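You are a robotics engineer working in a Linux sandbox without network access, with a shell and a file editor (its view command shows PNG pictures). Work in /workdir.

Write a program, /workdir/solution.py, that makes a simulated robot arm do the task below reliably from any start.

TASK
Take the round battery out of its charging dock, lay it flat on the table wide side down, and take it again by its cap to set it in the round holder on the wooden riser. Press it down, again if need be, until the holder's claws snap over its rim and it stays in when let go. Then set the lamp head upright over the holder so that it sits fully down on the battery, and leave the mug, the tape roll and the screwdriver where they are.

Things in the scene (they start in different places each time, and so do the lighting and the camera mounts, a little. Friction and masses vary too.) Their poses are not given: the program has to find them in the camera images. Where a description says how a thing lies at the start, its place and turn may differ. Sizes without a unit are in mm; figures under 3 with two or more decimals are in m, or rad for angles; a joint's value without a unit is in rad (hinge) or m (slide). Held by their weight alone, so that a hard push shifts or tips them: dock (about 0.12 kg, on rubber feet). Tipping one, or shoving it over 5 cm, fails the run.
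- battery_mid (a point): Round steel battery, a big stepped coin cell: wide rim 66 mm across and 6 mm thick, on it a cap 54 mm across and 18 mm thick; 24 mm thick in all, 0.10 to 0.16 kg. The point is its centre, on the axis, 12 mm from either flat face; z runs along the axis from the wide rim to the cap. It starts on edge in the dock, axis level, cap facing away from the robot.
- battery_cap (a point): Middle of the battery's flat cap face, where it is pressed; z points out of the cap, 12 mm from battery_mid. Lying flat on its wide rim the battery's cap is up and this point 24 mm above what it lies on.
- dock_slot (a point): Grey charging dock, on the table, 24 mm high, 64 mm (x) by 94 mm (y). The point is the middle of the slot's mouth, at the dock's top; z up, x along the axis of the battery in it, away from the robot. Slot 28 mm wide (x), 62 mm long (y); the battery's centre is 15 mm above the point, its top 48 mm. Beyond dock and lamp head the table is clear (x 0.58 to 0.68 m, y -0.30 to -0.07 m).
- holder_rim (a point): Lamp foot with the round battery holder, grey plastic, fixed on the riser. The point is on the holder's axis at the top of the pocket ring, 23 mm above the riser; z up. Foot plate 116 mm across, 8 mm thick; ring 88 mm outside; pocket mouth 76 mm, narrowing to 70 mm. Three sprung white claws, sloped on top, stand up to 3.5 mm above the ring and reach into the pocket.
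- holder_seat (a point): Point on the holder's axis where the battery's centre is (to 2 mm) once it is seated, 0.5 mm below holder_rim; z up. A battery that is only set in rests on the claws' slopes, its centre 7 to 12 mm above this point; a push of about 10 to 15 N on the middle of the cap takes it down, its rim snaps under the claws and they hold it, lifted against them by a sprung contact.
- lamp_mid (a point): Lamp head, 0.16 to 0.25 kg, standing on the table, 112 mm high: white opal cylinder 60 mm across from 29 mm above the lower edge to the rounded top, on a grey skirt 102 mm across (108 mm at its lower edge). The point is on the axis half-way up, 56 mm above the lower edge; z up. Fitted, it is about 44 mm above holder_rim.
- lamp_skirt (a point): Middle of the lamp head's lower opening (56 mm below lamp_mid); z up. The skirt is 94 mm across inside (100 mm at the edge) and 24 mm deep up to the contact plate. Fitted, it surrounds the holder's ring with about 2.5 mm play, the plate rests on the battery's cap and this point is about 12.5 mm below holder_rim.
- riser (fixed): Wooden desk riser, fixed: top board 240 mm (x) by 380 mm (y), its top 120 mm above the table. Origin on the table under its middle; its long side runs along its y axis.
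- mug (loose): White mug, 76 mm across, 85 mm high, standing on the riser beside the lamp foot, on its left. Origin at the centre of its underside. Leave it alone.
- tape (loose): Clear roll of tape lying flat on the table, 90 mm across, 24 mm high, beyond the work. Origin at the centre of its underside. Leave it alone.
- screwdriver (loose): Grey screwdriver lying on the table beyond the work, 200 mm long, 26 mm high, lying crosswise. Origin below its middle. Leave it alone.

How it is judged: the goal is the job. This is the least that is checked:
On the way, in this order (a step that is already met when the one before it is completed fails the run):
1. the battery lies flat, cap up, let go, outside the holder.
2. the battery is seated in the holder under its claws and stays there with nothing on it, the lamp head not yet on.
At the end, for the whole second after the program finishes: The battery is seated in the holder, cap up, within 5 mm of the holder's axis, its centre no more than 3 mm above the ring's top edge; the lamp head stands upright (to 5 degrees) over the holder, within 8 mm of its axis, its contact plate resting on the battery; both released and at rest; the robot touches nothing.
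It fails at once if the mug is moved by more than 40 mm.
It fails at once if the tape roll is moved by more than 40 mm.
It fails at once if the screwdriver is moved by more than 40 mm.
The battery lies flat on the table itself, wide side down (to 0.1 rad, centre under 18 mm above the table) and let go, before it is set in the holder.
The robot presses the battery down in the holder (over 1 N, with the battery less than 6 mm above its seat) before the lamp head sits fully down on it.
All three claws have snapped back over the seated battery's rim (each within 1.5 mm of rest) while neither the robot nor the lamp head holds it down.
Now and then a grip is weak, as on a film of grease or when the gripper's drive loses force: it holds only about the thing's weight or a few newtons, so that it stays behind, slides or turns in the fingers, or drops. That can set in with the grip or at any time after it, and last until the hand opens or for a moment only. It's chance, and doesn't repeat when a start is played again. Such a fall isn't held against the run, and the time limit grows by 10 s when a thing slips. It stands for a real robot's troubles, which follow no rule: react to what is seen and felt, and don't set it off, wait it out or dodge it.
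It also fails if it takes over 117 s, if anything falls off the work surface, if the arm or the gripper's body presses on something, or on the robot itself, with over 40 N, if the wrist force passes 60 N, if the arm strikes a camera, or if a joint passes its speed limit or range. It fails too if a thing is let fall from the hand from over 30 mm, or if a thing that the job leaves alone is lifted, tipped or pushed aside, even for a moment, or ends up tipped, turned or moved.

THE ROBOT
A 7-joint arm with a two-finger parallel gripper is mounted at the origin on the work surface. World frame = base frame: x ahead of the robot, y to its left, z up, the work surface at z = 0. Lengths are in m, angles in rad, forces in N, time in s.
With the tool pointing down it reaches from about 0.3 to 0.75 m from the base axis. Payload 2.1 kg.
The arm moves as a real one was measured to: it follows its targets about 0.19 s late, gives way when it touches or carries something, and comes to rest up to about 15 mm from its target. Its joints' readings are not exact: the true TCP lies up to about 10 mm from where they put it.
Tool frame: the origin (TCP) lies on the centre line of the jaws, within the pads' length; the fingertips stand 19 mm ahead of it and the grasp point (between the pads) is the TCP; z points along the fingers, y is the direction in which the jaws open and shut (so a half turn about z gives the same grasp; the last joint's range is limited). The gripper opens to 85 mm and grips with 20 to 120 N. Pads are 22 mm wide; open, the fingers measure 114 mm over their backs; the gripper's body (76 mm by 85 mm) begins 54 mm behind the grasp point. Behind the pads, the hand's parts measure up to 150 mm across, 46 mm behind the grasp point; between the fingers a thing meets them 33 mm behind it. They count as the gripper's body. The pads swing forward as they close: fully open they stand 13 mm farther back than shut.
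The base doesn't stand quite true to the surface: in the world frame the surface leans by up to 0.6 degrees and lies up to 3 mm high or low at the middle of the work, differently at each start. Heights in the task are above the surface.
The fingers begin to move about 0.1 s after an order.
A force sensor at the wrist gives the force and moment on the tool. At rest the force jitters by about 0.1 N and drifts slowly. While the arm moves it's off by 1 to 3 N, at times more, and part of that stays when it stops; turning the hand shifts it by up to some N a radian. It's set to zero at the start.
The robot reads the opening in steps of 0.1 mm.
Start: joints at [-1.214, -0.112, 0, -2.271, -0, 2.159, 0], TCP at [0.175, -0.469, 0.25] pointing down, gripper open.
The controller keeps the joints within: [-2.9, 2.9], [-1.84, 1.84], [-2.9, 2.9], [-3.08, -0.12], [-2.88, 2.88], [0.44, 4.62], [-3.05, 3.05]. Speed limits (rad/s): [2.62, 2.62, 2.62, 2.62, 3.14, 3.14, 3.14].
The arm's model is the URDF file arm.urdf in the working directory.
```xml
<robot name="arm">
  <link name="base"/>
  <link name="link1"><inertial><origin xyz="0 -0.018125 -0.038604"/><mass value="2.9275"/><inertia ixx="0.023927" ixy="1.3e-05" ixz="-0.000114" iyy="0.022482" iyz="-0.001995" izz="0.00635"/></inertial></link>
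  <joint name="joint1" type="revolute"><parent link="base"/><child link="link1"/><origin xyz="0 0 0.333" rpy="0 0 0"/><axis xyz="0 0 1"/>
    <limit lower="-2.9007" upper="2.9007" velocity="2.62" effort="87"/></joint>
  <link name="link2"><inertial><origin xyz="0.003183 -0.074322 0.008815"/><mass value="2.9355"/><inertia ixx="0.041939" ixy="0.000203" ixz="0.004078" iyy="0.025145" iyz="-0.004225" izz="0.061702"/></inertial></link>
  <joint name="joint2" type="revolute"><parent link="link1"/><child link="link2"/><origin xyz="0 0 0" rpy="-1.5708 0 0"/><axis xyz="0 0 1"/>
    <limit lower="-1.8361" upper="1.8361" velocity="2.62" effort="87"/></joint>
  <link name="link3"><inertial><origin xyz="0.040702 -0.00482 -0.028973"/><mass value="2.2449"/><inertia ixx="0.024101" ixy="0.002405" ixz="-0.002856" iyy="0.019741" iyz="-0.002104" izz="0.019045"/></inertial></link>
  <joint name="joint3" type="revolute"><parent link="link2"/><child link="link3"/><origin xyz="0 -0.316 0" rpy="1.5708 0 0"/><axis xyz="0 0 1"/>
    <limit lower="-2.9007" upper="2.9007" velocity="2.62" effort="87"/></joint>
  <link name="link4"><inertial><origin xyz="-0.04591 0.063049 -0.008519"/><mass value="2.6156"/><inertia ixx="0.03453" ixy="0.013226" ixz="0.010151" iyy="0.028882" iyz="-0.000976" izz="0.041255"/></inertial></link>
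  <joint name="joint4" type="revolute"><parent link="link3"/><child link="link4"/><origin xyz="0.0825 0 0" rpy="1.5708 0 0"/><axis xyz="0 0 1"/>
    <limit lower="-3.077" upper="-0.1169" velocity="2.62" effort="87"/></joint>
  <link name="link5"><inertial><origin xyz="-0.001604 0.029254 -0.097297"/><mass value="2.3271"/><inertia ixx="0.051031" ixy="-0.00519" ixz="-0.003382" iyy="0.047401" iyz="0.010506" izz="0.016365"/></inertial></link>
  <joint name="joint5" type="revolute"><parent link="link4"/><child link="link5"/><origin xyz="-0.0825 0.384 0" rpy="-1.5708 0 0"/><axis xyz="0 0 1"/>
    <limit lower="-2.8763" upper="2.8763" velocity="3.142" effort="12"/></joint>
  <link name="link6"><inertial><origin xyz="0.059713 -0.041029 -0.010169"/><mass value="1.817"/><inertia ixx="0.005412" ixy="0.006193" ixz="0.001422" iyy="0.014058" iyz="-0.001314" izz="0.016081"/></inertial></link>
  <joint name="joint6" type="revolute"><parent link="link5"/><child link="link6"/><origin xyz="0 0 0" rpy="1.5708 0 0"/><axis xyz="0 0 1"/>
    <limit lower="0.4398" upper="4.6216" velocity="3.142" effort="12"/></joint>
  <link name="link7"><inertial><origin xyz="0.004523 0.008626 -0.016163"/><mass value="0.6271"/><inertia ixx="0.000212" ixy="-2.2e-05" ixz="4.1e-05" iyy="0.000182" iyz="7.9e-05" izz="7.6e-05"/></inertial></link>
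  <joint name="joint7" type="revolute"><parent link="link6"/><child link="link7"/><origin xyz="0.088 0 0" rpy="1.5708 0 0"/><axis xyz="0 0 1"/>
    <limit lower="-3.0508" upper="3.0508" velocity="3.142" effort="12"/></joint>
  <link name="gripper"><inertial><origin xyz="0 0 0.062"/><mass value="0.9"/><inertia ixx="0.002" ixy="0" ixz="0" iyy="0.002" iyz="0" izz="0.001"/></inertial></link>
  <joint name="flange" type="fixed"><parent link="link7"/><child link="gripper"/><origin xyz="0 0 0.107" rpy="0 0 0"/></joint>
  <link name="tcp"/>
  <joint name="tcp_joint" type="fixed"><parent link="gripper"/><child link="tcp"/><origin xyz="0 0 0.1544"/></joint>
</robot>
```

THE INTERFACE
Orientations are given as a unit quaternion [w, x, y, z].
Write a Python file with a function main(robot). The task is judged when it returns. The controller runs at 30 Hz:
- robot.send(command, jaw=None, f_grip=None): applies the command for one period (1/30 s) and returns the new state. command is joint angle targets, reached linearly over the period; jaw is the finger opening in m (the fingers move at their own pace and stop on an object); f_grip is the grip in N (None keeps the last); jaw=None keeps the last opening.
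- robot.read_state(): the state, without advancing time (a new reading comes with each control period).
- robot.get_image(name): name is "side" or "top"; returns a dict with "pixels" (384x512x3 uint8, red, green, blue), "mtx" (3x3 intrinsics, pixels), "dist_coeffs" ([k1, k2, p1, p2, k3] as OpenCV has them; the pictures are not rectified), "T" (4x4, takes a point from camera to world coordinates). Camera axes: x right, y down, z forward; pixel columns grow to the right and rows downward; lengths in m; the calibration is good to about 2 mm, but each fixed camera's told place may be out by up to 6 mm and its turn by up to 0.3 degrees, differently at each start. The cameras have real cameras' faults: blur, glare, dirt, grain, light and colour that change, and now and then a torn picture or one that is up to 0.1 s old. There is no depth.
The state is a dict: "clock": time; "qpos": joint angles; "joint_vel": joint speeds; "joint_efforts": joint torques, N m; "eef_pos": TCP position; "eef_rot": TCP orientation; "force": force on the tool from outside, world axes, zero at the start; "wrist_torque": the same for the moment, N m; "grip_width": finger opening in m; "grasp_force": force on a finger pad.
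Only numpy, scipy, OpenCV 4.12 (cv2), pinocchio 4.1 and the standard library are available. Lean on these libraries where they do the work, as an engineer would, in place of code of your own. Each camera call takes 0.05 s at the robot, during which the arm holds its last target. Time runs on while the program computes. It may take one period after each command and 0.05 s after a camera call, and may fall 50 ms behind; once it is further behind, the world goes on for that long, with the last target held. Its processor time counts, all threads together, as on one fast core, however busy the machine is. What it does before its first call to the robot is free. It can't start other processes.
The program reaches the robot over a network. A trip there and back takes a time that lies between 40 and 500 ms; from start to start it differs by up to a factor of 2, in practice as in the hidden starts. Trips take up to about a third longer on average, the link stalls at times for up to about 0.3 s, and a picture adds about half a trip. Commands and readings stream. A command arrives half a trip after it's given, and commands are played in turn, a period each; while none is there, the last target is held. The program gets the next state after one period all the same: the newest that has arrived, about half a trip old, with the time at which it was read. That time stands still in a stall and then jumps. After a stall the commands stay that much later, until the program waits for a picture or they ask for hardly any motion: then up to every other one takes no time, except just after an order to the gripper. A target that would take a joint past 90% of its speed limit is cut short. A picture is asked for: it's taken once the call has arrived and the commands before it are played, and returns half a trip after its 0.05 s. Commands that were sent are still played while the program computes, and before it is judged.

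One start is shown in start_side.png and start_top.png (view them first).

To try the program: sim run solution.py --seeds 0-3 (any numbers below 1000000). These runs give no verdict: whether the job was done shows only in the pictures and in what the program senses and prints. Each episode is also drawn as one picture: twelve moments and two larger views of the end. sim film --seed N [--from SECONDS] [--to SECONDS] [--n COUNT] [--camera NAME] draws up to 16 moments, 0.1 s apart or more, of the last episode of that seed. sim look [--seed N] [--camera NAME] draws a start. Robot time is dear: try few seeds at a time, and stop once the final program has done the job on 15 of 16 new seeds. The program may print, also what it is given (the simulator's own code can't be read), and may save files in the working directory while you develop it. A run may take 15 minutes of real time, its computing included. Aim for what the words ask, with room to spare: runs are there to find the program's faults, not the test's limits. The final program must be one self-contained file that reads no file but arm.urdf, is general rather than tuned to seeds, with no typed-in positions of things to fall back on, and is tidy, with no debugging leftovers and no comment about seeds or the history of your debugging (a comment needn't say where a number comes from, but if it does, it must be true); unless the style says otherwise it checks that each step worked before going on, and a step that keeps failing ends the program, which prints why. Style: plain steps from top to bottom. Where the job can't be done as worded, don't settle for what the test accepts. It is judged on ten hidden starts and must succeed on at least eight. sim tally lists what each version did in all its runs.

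View /workdir/start_side.png

View /workdir/start_top.png

```bash
cd /workdir; ls -la; sim --help; nproc; python3 -c "import cv2,scipy,pinocchio;print(cv2.__version__)"; python3 -c "import matplotlib"
```

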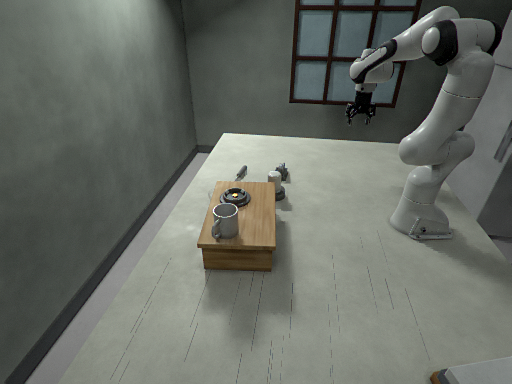

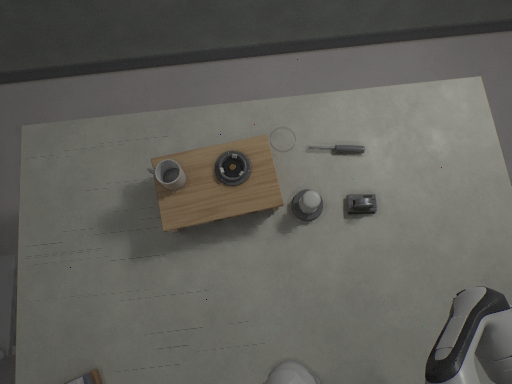

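```text
total 516
drwxr-xr-x  3 agent agent   4096 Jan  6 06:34 .
drwxr-xr-x 23 root  root    4096 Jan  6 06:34 ..
-rw-r--r--  1 agent agent   3548 Jan  1  1970 arm.urdf
drwxr-xr-x  2 agent agent   4096 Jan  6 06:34 pics
-rw-r--r--  1 agent agent 280774 Jan  1  1970 start_side.png
-rw-r--r--  1 agent agent 226668 Jan  1  1970 start_top.png
usage: sim [-h] {run,look,film,tally} ...

positional arguments:
  {run,look,film,tally}

options:
  -h, --help            show this help message and exit
4
4.12.0
Traceback (most recent call last):
  File "<string>", line 1, in <module>
    import matplotlib
ModuleNotFoundError: No module named 'matplotlib'
```

```bash
cd /workdir; for c in run look film tally; do sim $c --help; done; ls pics; cat arm.urdf | head -5
python3 -c "
import cv2
a=cv2.imread('start_top.png')[120:250,140:400];cv2.imwrite('pics/a.png',cv2.resize(a,None,fx=5,fy=5,interpolation=cv2.INTER_CUBIC))
a=cv2.imread('start_side.png')[150:280,180:320];cv2.imwrite('pics/b.png',cv2.resize(a,None,fx=7,fy=7,interpolation=cv2.INTER_CUBIC))"
```

View /workdir/pics/a.png

View /workdir/pics/b.png

```text
usage: sim run [-h] [--seeds SEEDS] [--film] program

positional arguments:
  program

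options:
  -h, --help     show this help message and exit
  --seeds SEEDS
  --film
usage: sim look [-h] [--seed SEED] [--camera CAMERA]

options:
  -h, --help       show this help message and exit
  --seed SEED
  --camera CAMERA
usage: sim film [-h] [--seed SEED] [--from START] [--to STOP] [--n N]
                [--camera CAMERA]

options:
  -h, --help       show this help message and exit
  --seed SEED
  --from START
  --to STOP
  --n N
  --camera CAMERA
usage: sim tally [-h] [program]

positional arguments:
  program

options:
  -h, --help  show this help message and exit
<robot name="arm">
  <link name="base"/>
  <link name="link1"><inertial><origin xyz="0 -0.018125 -0.038604"/><mass value="2.9275"/><inertia ixx="0.023927" ixy="1.3e-05" ixz="-0.000114" iyy="0.022482" iyz="-0.001995" izz="0.00635"/></inertial></link>
  <joint name="joint1" type="revolute"><parent link="base"/><child link="link1"/><origin xyz="0 0 0.333" rpy="0 0 0"/><axis xyz="0 0 1"/>
    <limit lower="-2.9007" upper="2.9007" velocity="2.62" effort="87"/></joint>
```

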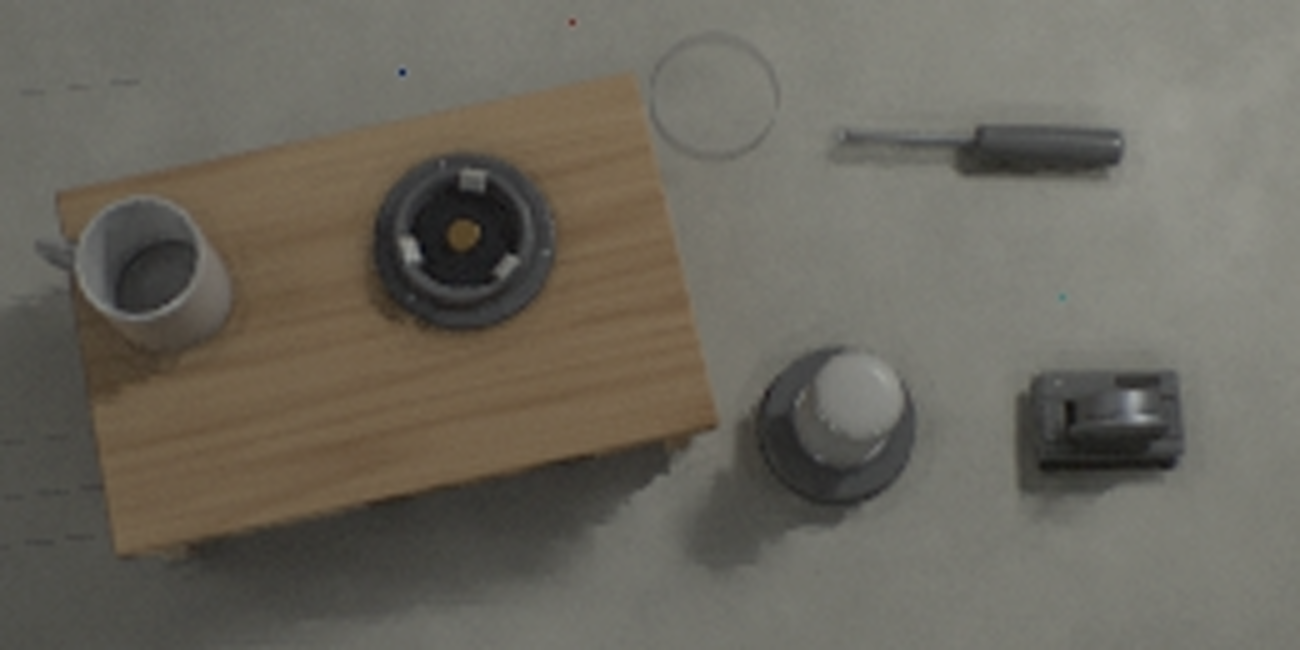

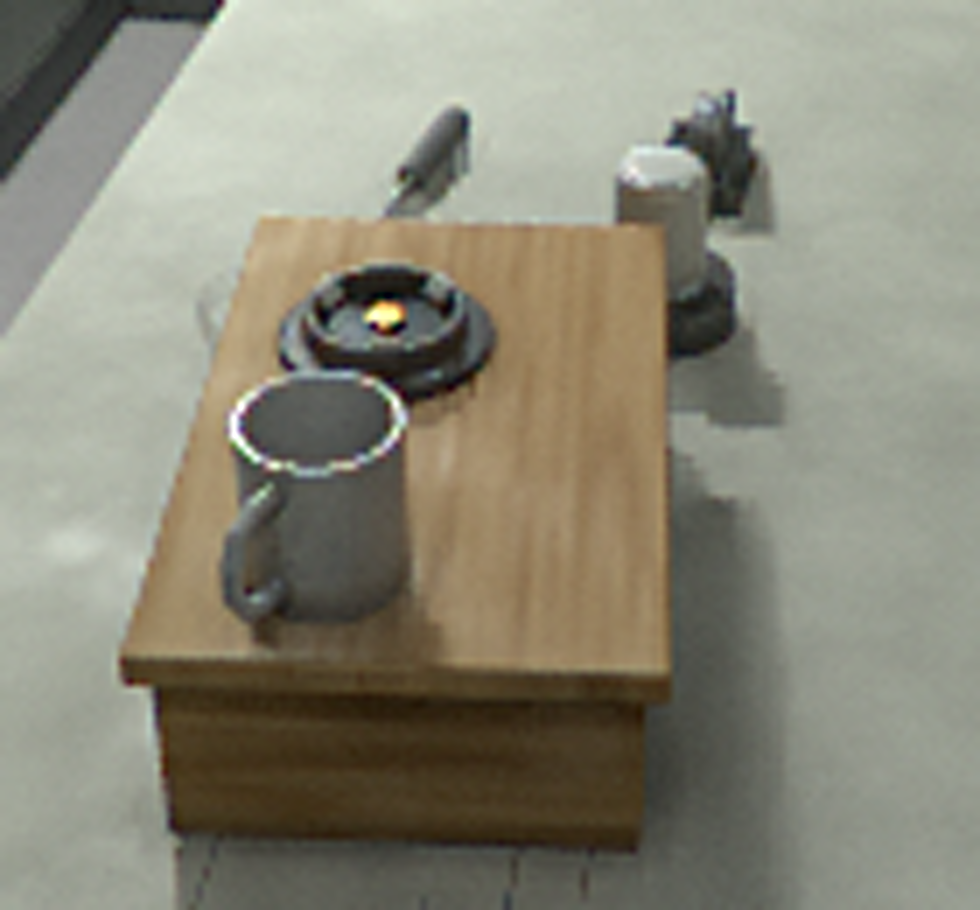

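```bash
cd /workdir; mkdir -p data dev; cat > dev/grab.py <<'E'
import numpy as np, pickle, time, os
def main(robot):
    s=robot.read_state(); print(s)
    out={'top':[], 'side':[]}
    for i in range(3):
        for n in out:
            t=robot.read_state()['clock']
            out[n].append(robot.get_image(n))
            print(n,t,robot.read_state()['clock'])
    for n in out: print({k:np.round(v,4).tolist() for k,v in out[n][0].items() if k!='pixels'})
    pickle.dump(out,open('data/start_%d.pkl'%time.time_ns(),'wb'))
E
time sim run dev/grab.py --seeds 0-7; ls data pics
```

```text
seed 0: ran (2.93 s)
  peaks (forces smoothed over 0.04 s; joint_speed as a share of its limit): {'wrist_N': 0.05, 'joint_speed': 0.0}
  printed:
    {'clock': 0.0, 'qpos': array([-1.21400233e+00, -1.10268302e-01,  4.45454093e-06, -2.27158200e+00,
           -5.47373045e-08,  2.15931452e+00,  4.39594709e-06]), 'joint_vel': array([-0.00134324, -0.00123545, -0.0013443 , -0.00032601,  0.0007482 ,
            0.00182938, -0.00131068]), 'joint_efforts': array([ -0.04935269, -26.93179047,  -0.13857757,  23.06303589,
             0.66141648,   2.44571591,   0.03942238]), 'eef_pos': array([ 0.17450103, -0.46814251,  0.24930528]), 'eef_rot': array([-5.69949236e-04,  8.21361871e-01, -5.70406590e-01, -8.21180551e-04]), 'force': array([0., 0., 0.]), 'wrist_torque': array([-0.00262429, -0.00169749, -0.00394735]), 'grasp_force': 0.0, 'grip_width': 0.085386}
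    top 0.0 0.1917
    side 0.1917 0.4667
    top 0.4667 0.7333
    side 0.7333 1.0083
    top 1.0083 1.275
    side 1.275 1.55
    {'mtx': [[368.848, 0.0, 257.58], [0.0, 368.7307, 191.2493], [0.0, 0.0, 1.0]], 'dist_coeffs': [0.0076, -0.0499, -0.0001, -0.0005, 0.0331], 'T': [[-0.0238, -0.9731, 0.2292, 0.3397], [-0.9997, 0.025, 0.0022, 0.0215], [-0.0079, -0.2291, -0.9734, 1.2219], [0.0, 0.0, 0.0, 1.0]]}
    {'mtx': [[292.944, 0.0, 257.092], [0.0, 292.984, 187.996], [0.0, 0.0, 1.0]], 'dist_coeffs': [-0.033, 0.0374, 0.0003, -0.0001, -0.013], 'T': [[-0.9882, -0.0948, 0.1206, 0.465], [-0.1525, 0.522, -0.8392, 0.9879], [0.0166, -0.8477, -0.5302, 0.7143], [0.0, 0.0, 0.0, 1.0]]}
seed 1: ran (3.63 s)
  peaks (forces smoothed over 0.04 s; joint_speed as a share of its limit): {'wrist_N': 0.04, 'joint_speed': 0.0}
  printed:
    {'clock': 0.0, 'qpos': array([-1.21399963e+00, -1.10274813e-01,  5.54831776e-07, -2.27158983e+00,
            6.80574014e-07,  2.15932146e+00, -1.29694547e-06]), 'joint_vel': array([-0.00123331, -0.00025603,  0.00150686,  0.0011562 ,  0.00089752,
            0.00121425,  0.00083335]), 'joint_efforts': array([  0.21462042, -26.99575031,   0.15345237,  23.04676403,
             0.67137793,   2.44255969,   0.03917368]), 'eef_pos': array([ 0.17450034, -0.46814188,  0.24930559]), 'eef_rot': array([-5.68777796e-04,  8.21363047e-01, -5.70404902e-01, -8.18575786e-04]), 'force': array([0., 0., 0.]), 'wrist_torque': array([ 0.00389528, -0.00891223,  0.00263677]), 'grasp_force': 0.0, 'grip_width': 0.085386}
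    top 0.0 0.2833
    side 0.2833 0.6667
    top 0.6667 1.0583
    side 1.0583 1.45
    top 1.45 1.8333
    side 1.8333 2.225
    {'mtx': [[368.848, 0.0, 257.58], [0.0, 368.7307, 191.2493], [0.0, 0.0, 1.0]], 'dist_coeffs': [0.0076, -0.0499, -0.0001, -0.0005, 0.0331], 'T': [[-0.0382, -0.9727, 0.2288, 0.3322], [-0.9992, 0.0393, 0.0002, 0.0396], [-0.0092, -0.2286, -0.9735, 1.2424], [0.0, 0.0, 0.0, 1.0]]}
    {'mtx': [[292.944, 0.0, 257.092], [0.0, 292.984, 187.996], [0.0, 0.0, 1.0]], 'dist_coeffs': [-0.033, 0.0374, 0.0003, -0.0001, -0.013], 'T': [[-0.992, -0.0586, 0.1122, 0.4704], [-0.1262, 0.5299, -0.8386, 1.0066], [-0.0103, -0.846, -0.5331, 0.7211], [0.0, 0.0, 0.0, 1.0]]}
seed 2: ran (3.26 s)
  peaks (forces smoothed over 0.04 s; joint_speed as a share of its limit): {'wrist_N': 0.07, 'joint_speed': 0.0}
  printed:
    {'clock': 0.0, 'qpos': array([-1.21399592e+00, -1.10263746e-01,  2.30933071e-06, -2.27158116e+00,
           -2.32690565e-06,  2.15932425e+00,  5.60966553e-07]), 'joint_vel': array([ 0.00089446,  0.00057944,  0.00094274, -0.00118984,  0.00057129,
            0.0006064 ,  0.00031774]), 'joint_efforts': array([ -0.11140782, -26.91524267,  -0.21545662,  23.06826461,
             0.6633704 ,   2.44767328,   0.02971835]), 'eef_pos': array([ 0.17450357, -0.46814423,  0.24930423]), 'eef_rot': array([-5.67554952e-04,  8.21364550e-01, -5.70402738e-01, -8.19181832e-04]), 'force': array([0., 0., 0.]), 'wrist_torque': array([ 0.00098101,  0.00511801, -0.00278746]), 'grasp_force': 0.0, 'grip_width': 0.085386}
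    top 0.0 0.2333
    side 0.2333 0.5583
    top 0.5583 0.8917
    side 0.8917 1.2167
    top 1.2167 1.5417
    side 1.5417 1.8667
    {'mtx': [[368.848, 0.0, 257.58], [0.0, 368.7307, 191.2493], [0.0, 0.0, 1.0]], 'dist_coeffs': [0.0076, -0.0499, -0.0001, -0.0005, 0.0331], 'T': [[-0.094, -0.9677, 0.2341, 0.3312], [-0.9956, 0.0923, -0.0179, 0.0472], [-0.0043, -0.2347, -0.9721, 1.2447], [0.0, 0.0, 0.0, 1.0]]}
    {'mtx': [[292.944, 0.0, 257.092], [0.0, 292.984, 187.996], [0.0, 0.0, 1.0]], 'dist_coeffs': [-0.033, 0.0374, 0.0003, -0.0001, -0.013], 'T': [[-0.9873, -0.0865, 0.1331, 0.4594], [-0.1587, 0.5368, -0.8286, 1.005], [0.0002, -0.8392, -0.5438, 0.7484], [0.0, 0.0, 0.0, 1.0]]}
seed 3: ran (2.93 s)
  peaks (forces smoothed over 0.04 s; joint_speed as a share of its limit): {'wrist_N': 0.05, 'joint_speed': 0.0}
  printed:
    {'clock': 0.0, 'qpos': array([-1.21399866e+00, -1.10286215e-01, -3.33157705e-07, -2.27159363e+00,
            4.53082718e-06,  2.15932093e+00,  1.55818791e-06]), 'joint_vel': array([ 1.41027690e-04,  7.55504747e-04, -4.54178126e-04, -6.65163231e-04,
            7.99819652e-05, -5.12671660e-04, -9.95355720e-04]), 'joint_efforts': array([ -0.26564064, -27.07954431,  -0.38791192,  22.99901435,
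             0.65799607,   2.4390598 ,   0.04171148]), 'eef_pos': array([ 0.17450074, -0.46814095,  0.24930953]), 'eef_rot': array([-5.68110532e-04,  8.21361648e-01, -5.70406922e-01, -8.14726502e-04]), 'force': array([0., 0., 0.]), 'wrist_torque': array([-0.00259248, -0.00360402, -0.00551117]), 'grasp_force': 0.0, 'grip_width': 0.085386}
    top 0.0 0.2
    side 0.2 0.4667
    top 0.4667 0.7417
    side 0.7417 1.0083
    top 1.0083 1.2833
    side 1.2833 1.5583
    {'mtx': [[368.848, 0.0, 257.58], [0.0, 368.7307, 191.2493], [0.0, 0.0, 1.0]], 'dist_coeffs': [0.0076, -0.0499, -0.0001, -0.0005, 0.0331], 'T': [[0.0887, -0.9731, 0.2125, 0.3341], [-0.996, -0.0879, 0.013, 0.0355], [0.0061, -0.2128, -0.9771, 1.2417], [0.0, 0.0, 0.0, 1.0]]}
    {'mtx': [[292.944, 0.0, 257.092], [0.0, 292.984, 187.996], [0.0, 0.0, 1.0]], 'dist_coeffs': [-0.033, 0.0374, 0.0003, -0.0001, -0.013], 'T': [[-0.9891, -0.0725, 0.1282, 0.4374], [-0.1473, 0.4974, -0.8549, 1.0137], [-0.0018, -0.8645, -0.5027, 0.7059], [0.0, 0.0, 0.0, 1.0]]}
seed 4: ran (2.86 s)
  peaks (forces smoothed over 0.04 s; joint_speed as a share of its limit): {'wrist_N': 0.04, 'joint_speed': 0.0}
  printed:
    {'clock': 0.0, 'qpos': array([-1.21399872e+00, -1.10281608e-01,  1.41153859e-06, -2.27158945e+00,
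            1.33705339e-06,  2.15932012e+00, -4.30404394e-06]), 'joint_vel': array([-0.00041731, -0.00061637, -0.00065633,  0.00049022,  0.00047932,
           -0.00034664, -0.00039572]), 'joint_efforts': array([  0.16835042, -27.06196394,   0.08924964,  23.02003103,
             0.65998857,   2.44750653,   0.02755819]), 'eef_pos': array([ 0.1745014 , -0.46814189,  0.24930904]), 'eef_rot': array([-5.67297329e-04,  8.21364305e-01, -5.70403096e-01, -8.16047217e-04]), 'force': array([0., 0., 0.]), 'wrist_torque': array([ 0.01023654, -0.00735231,  0.01099287]), 'grasp_force': 0.0, 'grip_width': 0.085386}
    top 0.0 0.1917
    side 0.1917 0.45
    top 0.45 0.7083
    side 0.7083 0.975
    top 0.975 1.2333
    side 1.2333 1.4917
    {'mtx': [[368.848, 0.0, 257.58], [0.0, 368.7307, 191.2493], [0.0, 0.0, 1.0]], 'dist_coeffs': [0.0076, -0.0499, -0.0001, -0.0005, 0.0331], 'T': [[0.0807, -0.9695, 0.2314, 0.3303], [-0.9967, -0.0798, 0.0134, 0.028], [0.0054, -0.2317, -0.9728, 1.2483], [0.0, 0.0, 0.0, 1.0]]}
    {'mtx': [[292.944, 0.0, 257.092], [0.0, 292.984, 187.996], [0.0, 0.0, 1.0]], 'dist_coeffs': [-0.033, 0.0374, 0.0003, -0.0001, -0.013], 'T': [[-0.9942, -0.0679, 0.0838, 0.4844], [-0.1072, 0.5367, -0.8369, 0.9804], [0.0118, -0.841, -0.5408, 0.7372], [0.0, 0.0, 0.0, 1.0]]}
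seed 5: ran (3.42 s)
  peaks (forces smoothed over 0.04 s; joint_speed as a share of its limit): {'wrist_N': 0.06, 'joint_speed': 0.0}
  printed:
    {'clock': 0.0, 'qpos': array([-1.21399829e+00, -1.10259356e-01,  8.95837182e-07, -2.27158199e+00,
            1.77485182e-06,  2.15931790e+00, -5.12597111e-06]), 'joint_vel': array([-6.40101765e-04, -1.33633993e-03,  3.04189214e-04,  1.77522325e-05,
            5.62884049e-04, -1.83779777e-03, -7.41394223e-04]), 'joint_efforts': array([ -0.07236808, -26.86780098,  -0.17122654,  23.07592003,
             0.65884804,   2.45003415,   0.04297106]), 'eef_pos': array([ 0.17450164, -0.46814243,  0.24930111]), 'eef_rot': array([-5.72324191e-04,  8.21364438e-01, -5.70402888e-01, -8.22916149e-04]), 'force': array([0., 0., 0.]), 'wrist_torque': array([-0.0008651 ,  0.00231561,  0.00371195]), 'grasp_force': 0.0, 'grip_width': 0.085386}
    top 0.0 0.25
    side 0.25 0.6083
    top 0.6083 0.9583
    side 0.9583 1.3083
    top 1.3083 1.6583
    side 1.6583 2.0167
    {'mtx': [[368.848, 0.0, 257.58], [0.0, 368.7307, 191.2493], [0.0, 0.0, 1.0]], 'dist_coeffs': [0.0076, -0.0499, -0.0001, -0.0005, 0.0331], 'T': [[-0.0988, -0.9692, 0.2255, 0.3321], [-0.995, 0.0989, -0.011, 0.0402], [-0.0117, -0.2255, -0.9742, 1.2306], [0.0, 0.0, 0.0, 1.0]]}
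    {'mtx': [[292.944, 0.0, 257.092], [0.0, 292.984, 187.996], [0.0, 0.0, 1.0]], 'dist_coeffs': [-0.033, 0.0374, 0.0003, -0.0001, -0.013], 'T': [[-0.9906, -0.0504, 0.1273, 0.4476], [-0.1347, 0.5246, -0.8406, 0.9966], [-0.0244, -0.8498, -0.5265, 0.7336], [0.0, 0.0, 0.0, 1.0]]}
seed 6: ran (3.42 s)
  peaks (forces smoothed over 0.04 s; joint_speed as a share of its limit): {'wrist_N': 0.04, 'joint_speed': 0.0}
  printed:
    {'clock': 0.0, 'qpos': array([-1.21400233e+00, -1.10272709e-01,  7.59841312e-07, -2.27158583e+00,
           -3.02727035e-06,  2.15932305e+00, -4.96962442e-07]), 'joint_vel': array([ 3.88827105e-05, -4.90761353e-04, -3.59086102e-04,  4.40499287e-04,
            1.34327258e-04, -4.61778143e-05, -5.00183103e-04]), 'joint_efforts': array([  0.17241067, -26.95238034,   0.0926799 ,  23.05367803,
             0.65605847,   2.44810601,   0.03285121]), 'eef_pos': array([ 0.17449924, -0.46814428,  0.24930649]), 'eef_rot': array([-5.66507266e-04,  8.21362697e-01, -5.70405409e-01, -8.18026179e-04]), 'force': array([0., 0., 0.]), 'wrist_torque': array([0.0045035 , 0.00163887, 0.00208875]), 'grasp_force': 0.0, 'grip_width': 0.085386}
    top 0.0 0.25
    side 0.25 0.6083
    top 0.6083 0.9583
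    side 0.9583 1.3083
    top 1.3083 1.6667
    side 1.6667 2.0167
    {'mtx': [[368.848, 0.0, 257.58], [0.0, 368.7307, 191.2493], [0.0, 0.0, 1.0]], 'dist_coeffs': [0.0076, -0.0499, -0.0001, -0.0005, 0.0331], 'T': [[0.024, -0.9781, 0.2068, 0.3679], [-0.9997, -0.0244, 0.0006, 0.0226], [0.0045, -0.2068, -0.9784, 1.2378], [0.0, 0.0, 0.0, 1.0]]}
    {'mtx': [[292.944, 0.0, 257.092], [0.0, 292.984, 187.996], [0.0, 0.0, 1.0]], 'dist_coeffs': [-0.033, 0.0374, 0.0003, -0.0001, -0.013], 'T': [[-0.9905, -0.0928, 0.1014, 0.4701], [-0.1348, 0.5093, -0.85, 0.9912], [0.0272, -0.8556, -0.5169, 0.7245], [0.0, 0.0, 0.0, 1.0]]}
seed 7: ran (3.02 s)
  peaks (forces smoothed over 0.04 s; joint_speed as a share of its limit): {'wrist_N': 0.07, 'joint_speed': 0.0}
  printed:
    {'clock': 0.0, 'qpos': array([-1.21400174e+00, -1.10263517e-01,  1.90535731e-07, -2.27158657e+00,
            1.12669515e-06,  2.15931808e+00, -6.73474005e-07]), 'joint_vel': array([ 0.00012644,  0.00048926,  0.00101748, -0.00044297,  0.00019804,
            0.00056181, -0.00099809]), 'joint_efforts': array([ -0.17718439, -26.91891956,  -0.31316374,  23.07871672,
             0.65734366,   2.43766528,   0.04018977]), 'eef_pos': array([ 0.17449909, -0.46814181,  0.24930113]), 'eef_rot': array([-5.72201452e-04,  8.21362089e-01, -5.70406271e-01, -8.23143904e-04]), 'force': array([0., 0., 0.]), 'wrist_torque': array([-0.00549731,  0.00368146,  0.00997332]), 'grasp_force': 0.0, 'grip_width': 0.085386}
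    top 0.0 0.2083
    side 0.2083 0.5
    top 0.5 0.7833
    side 0.7833 1.0667
    top 1.0667 1.35
    side 1.35 1.6417
    {'mtx': [[368.848, 0.0, 257.58], [0.0, 368.7307, 191.2493], [0.0, 0.0, 1.0]], 'dist_coeffs': [0.0076, -0.0499, -0.0001, -0.0005, 0.0331], 'T': [[0.101, -0.9639, 0.2463, 0.313], [-0.9949, -0.0979, 0.0249, 0.0195], [0.0001, -0.2475, -0.9689, 1.2244], [0.0, 0.0, 0.0, 1.0]]}
    {'mtx': [[292.944, 0.0, 257.092], [0.0, 292.984, 187.996], [0.0, 0.0, 1.0]], 'dist_coeffs': [-0.033, 0.0374, 0.0003, -0.0001, -0.013], 'T': [[-0.9909, -0.0484, 0.1255, 0.443], [-0.1311, 0.5557, -0.821, 0.9817], [-0.0299, -0.83, -0.557, 0.7351], [0.0, 0.0, 0.0, 1.0]]}
8 run
data:
start_1799217308482411962.pkl
start_1799217308624100403.pkl
start_1799217309163180028.pkl
start_1799217309565240675.pkl
start_1799217318492309922.pkl
start_1799217319507463473.pkl
start_1799217320180412310.pkl
start_1799217320347221667.pkl

pics:
a.png
b.png

real	0m22.250s
user	0m0.043s
sys	0m0.000s
```

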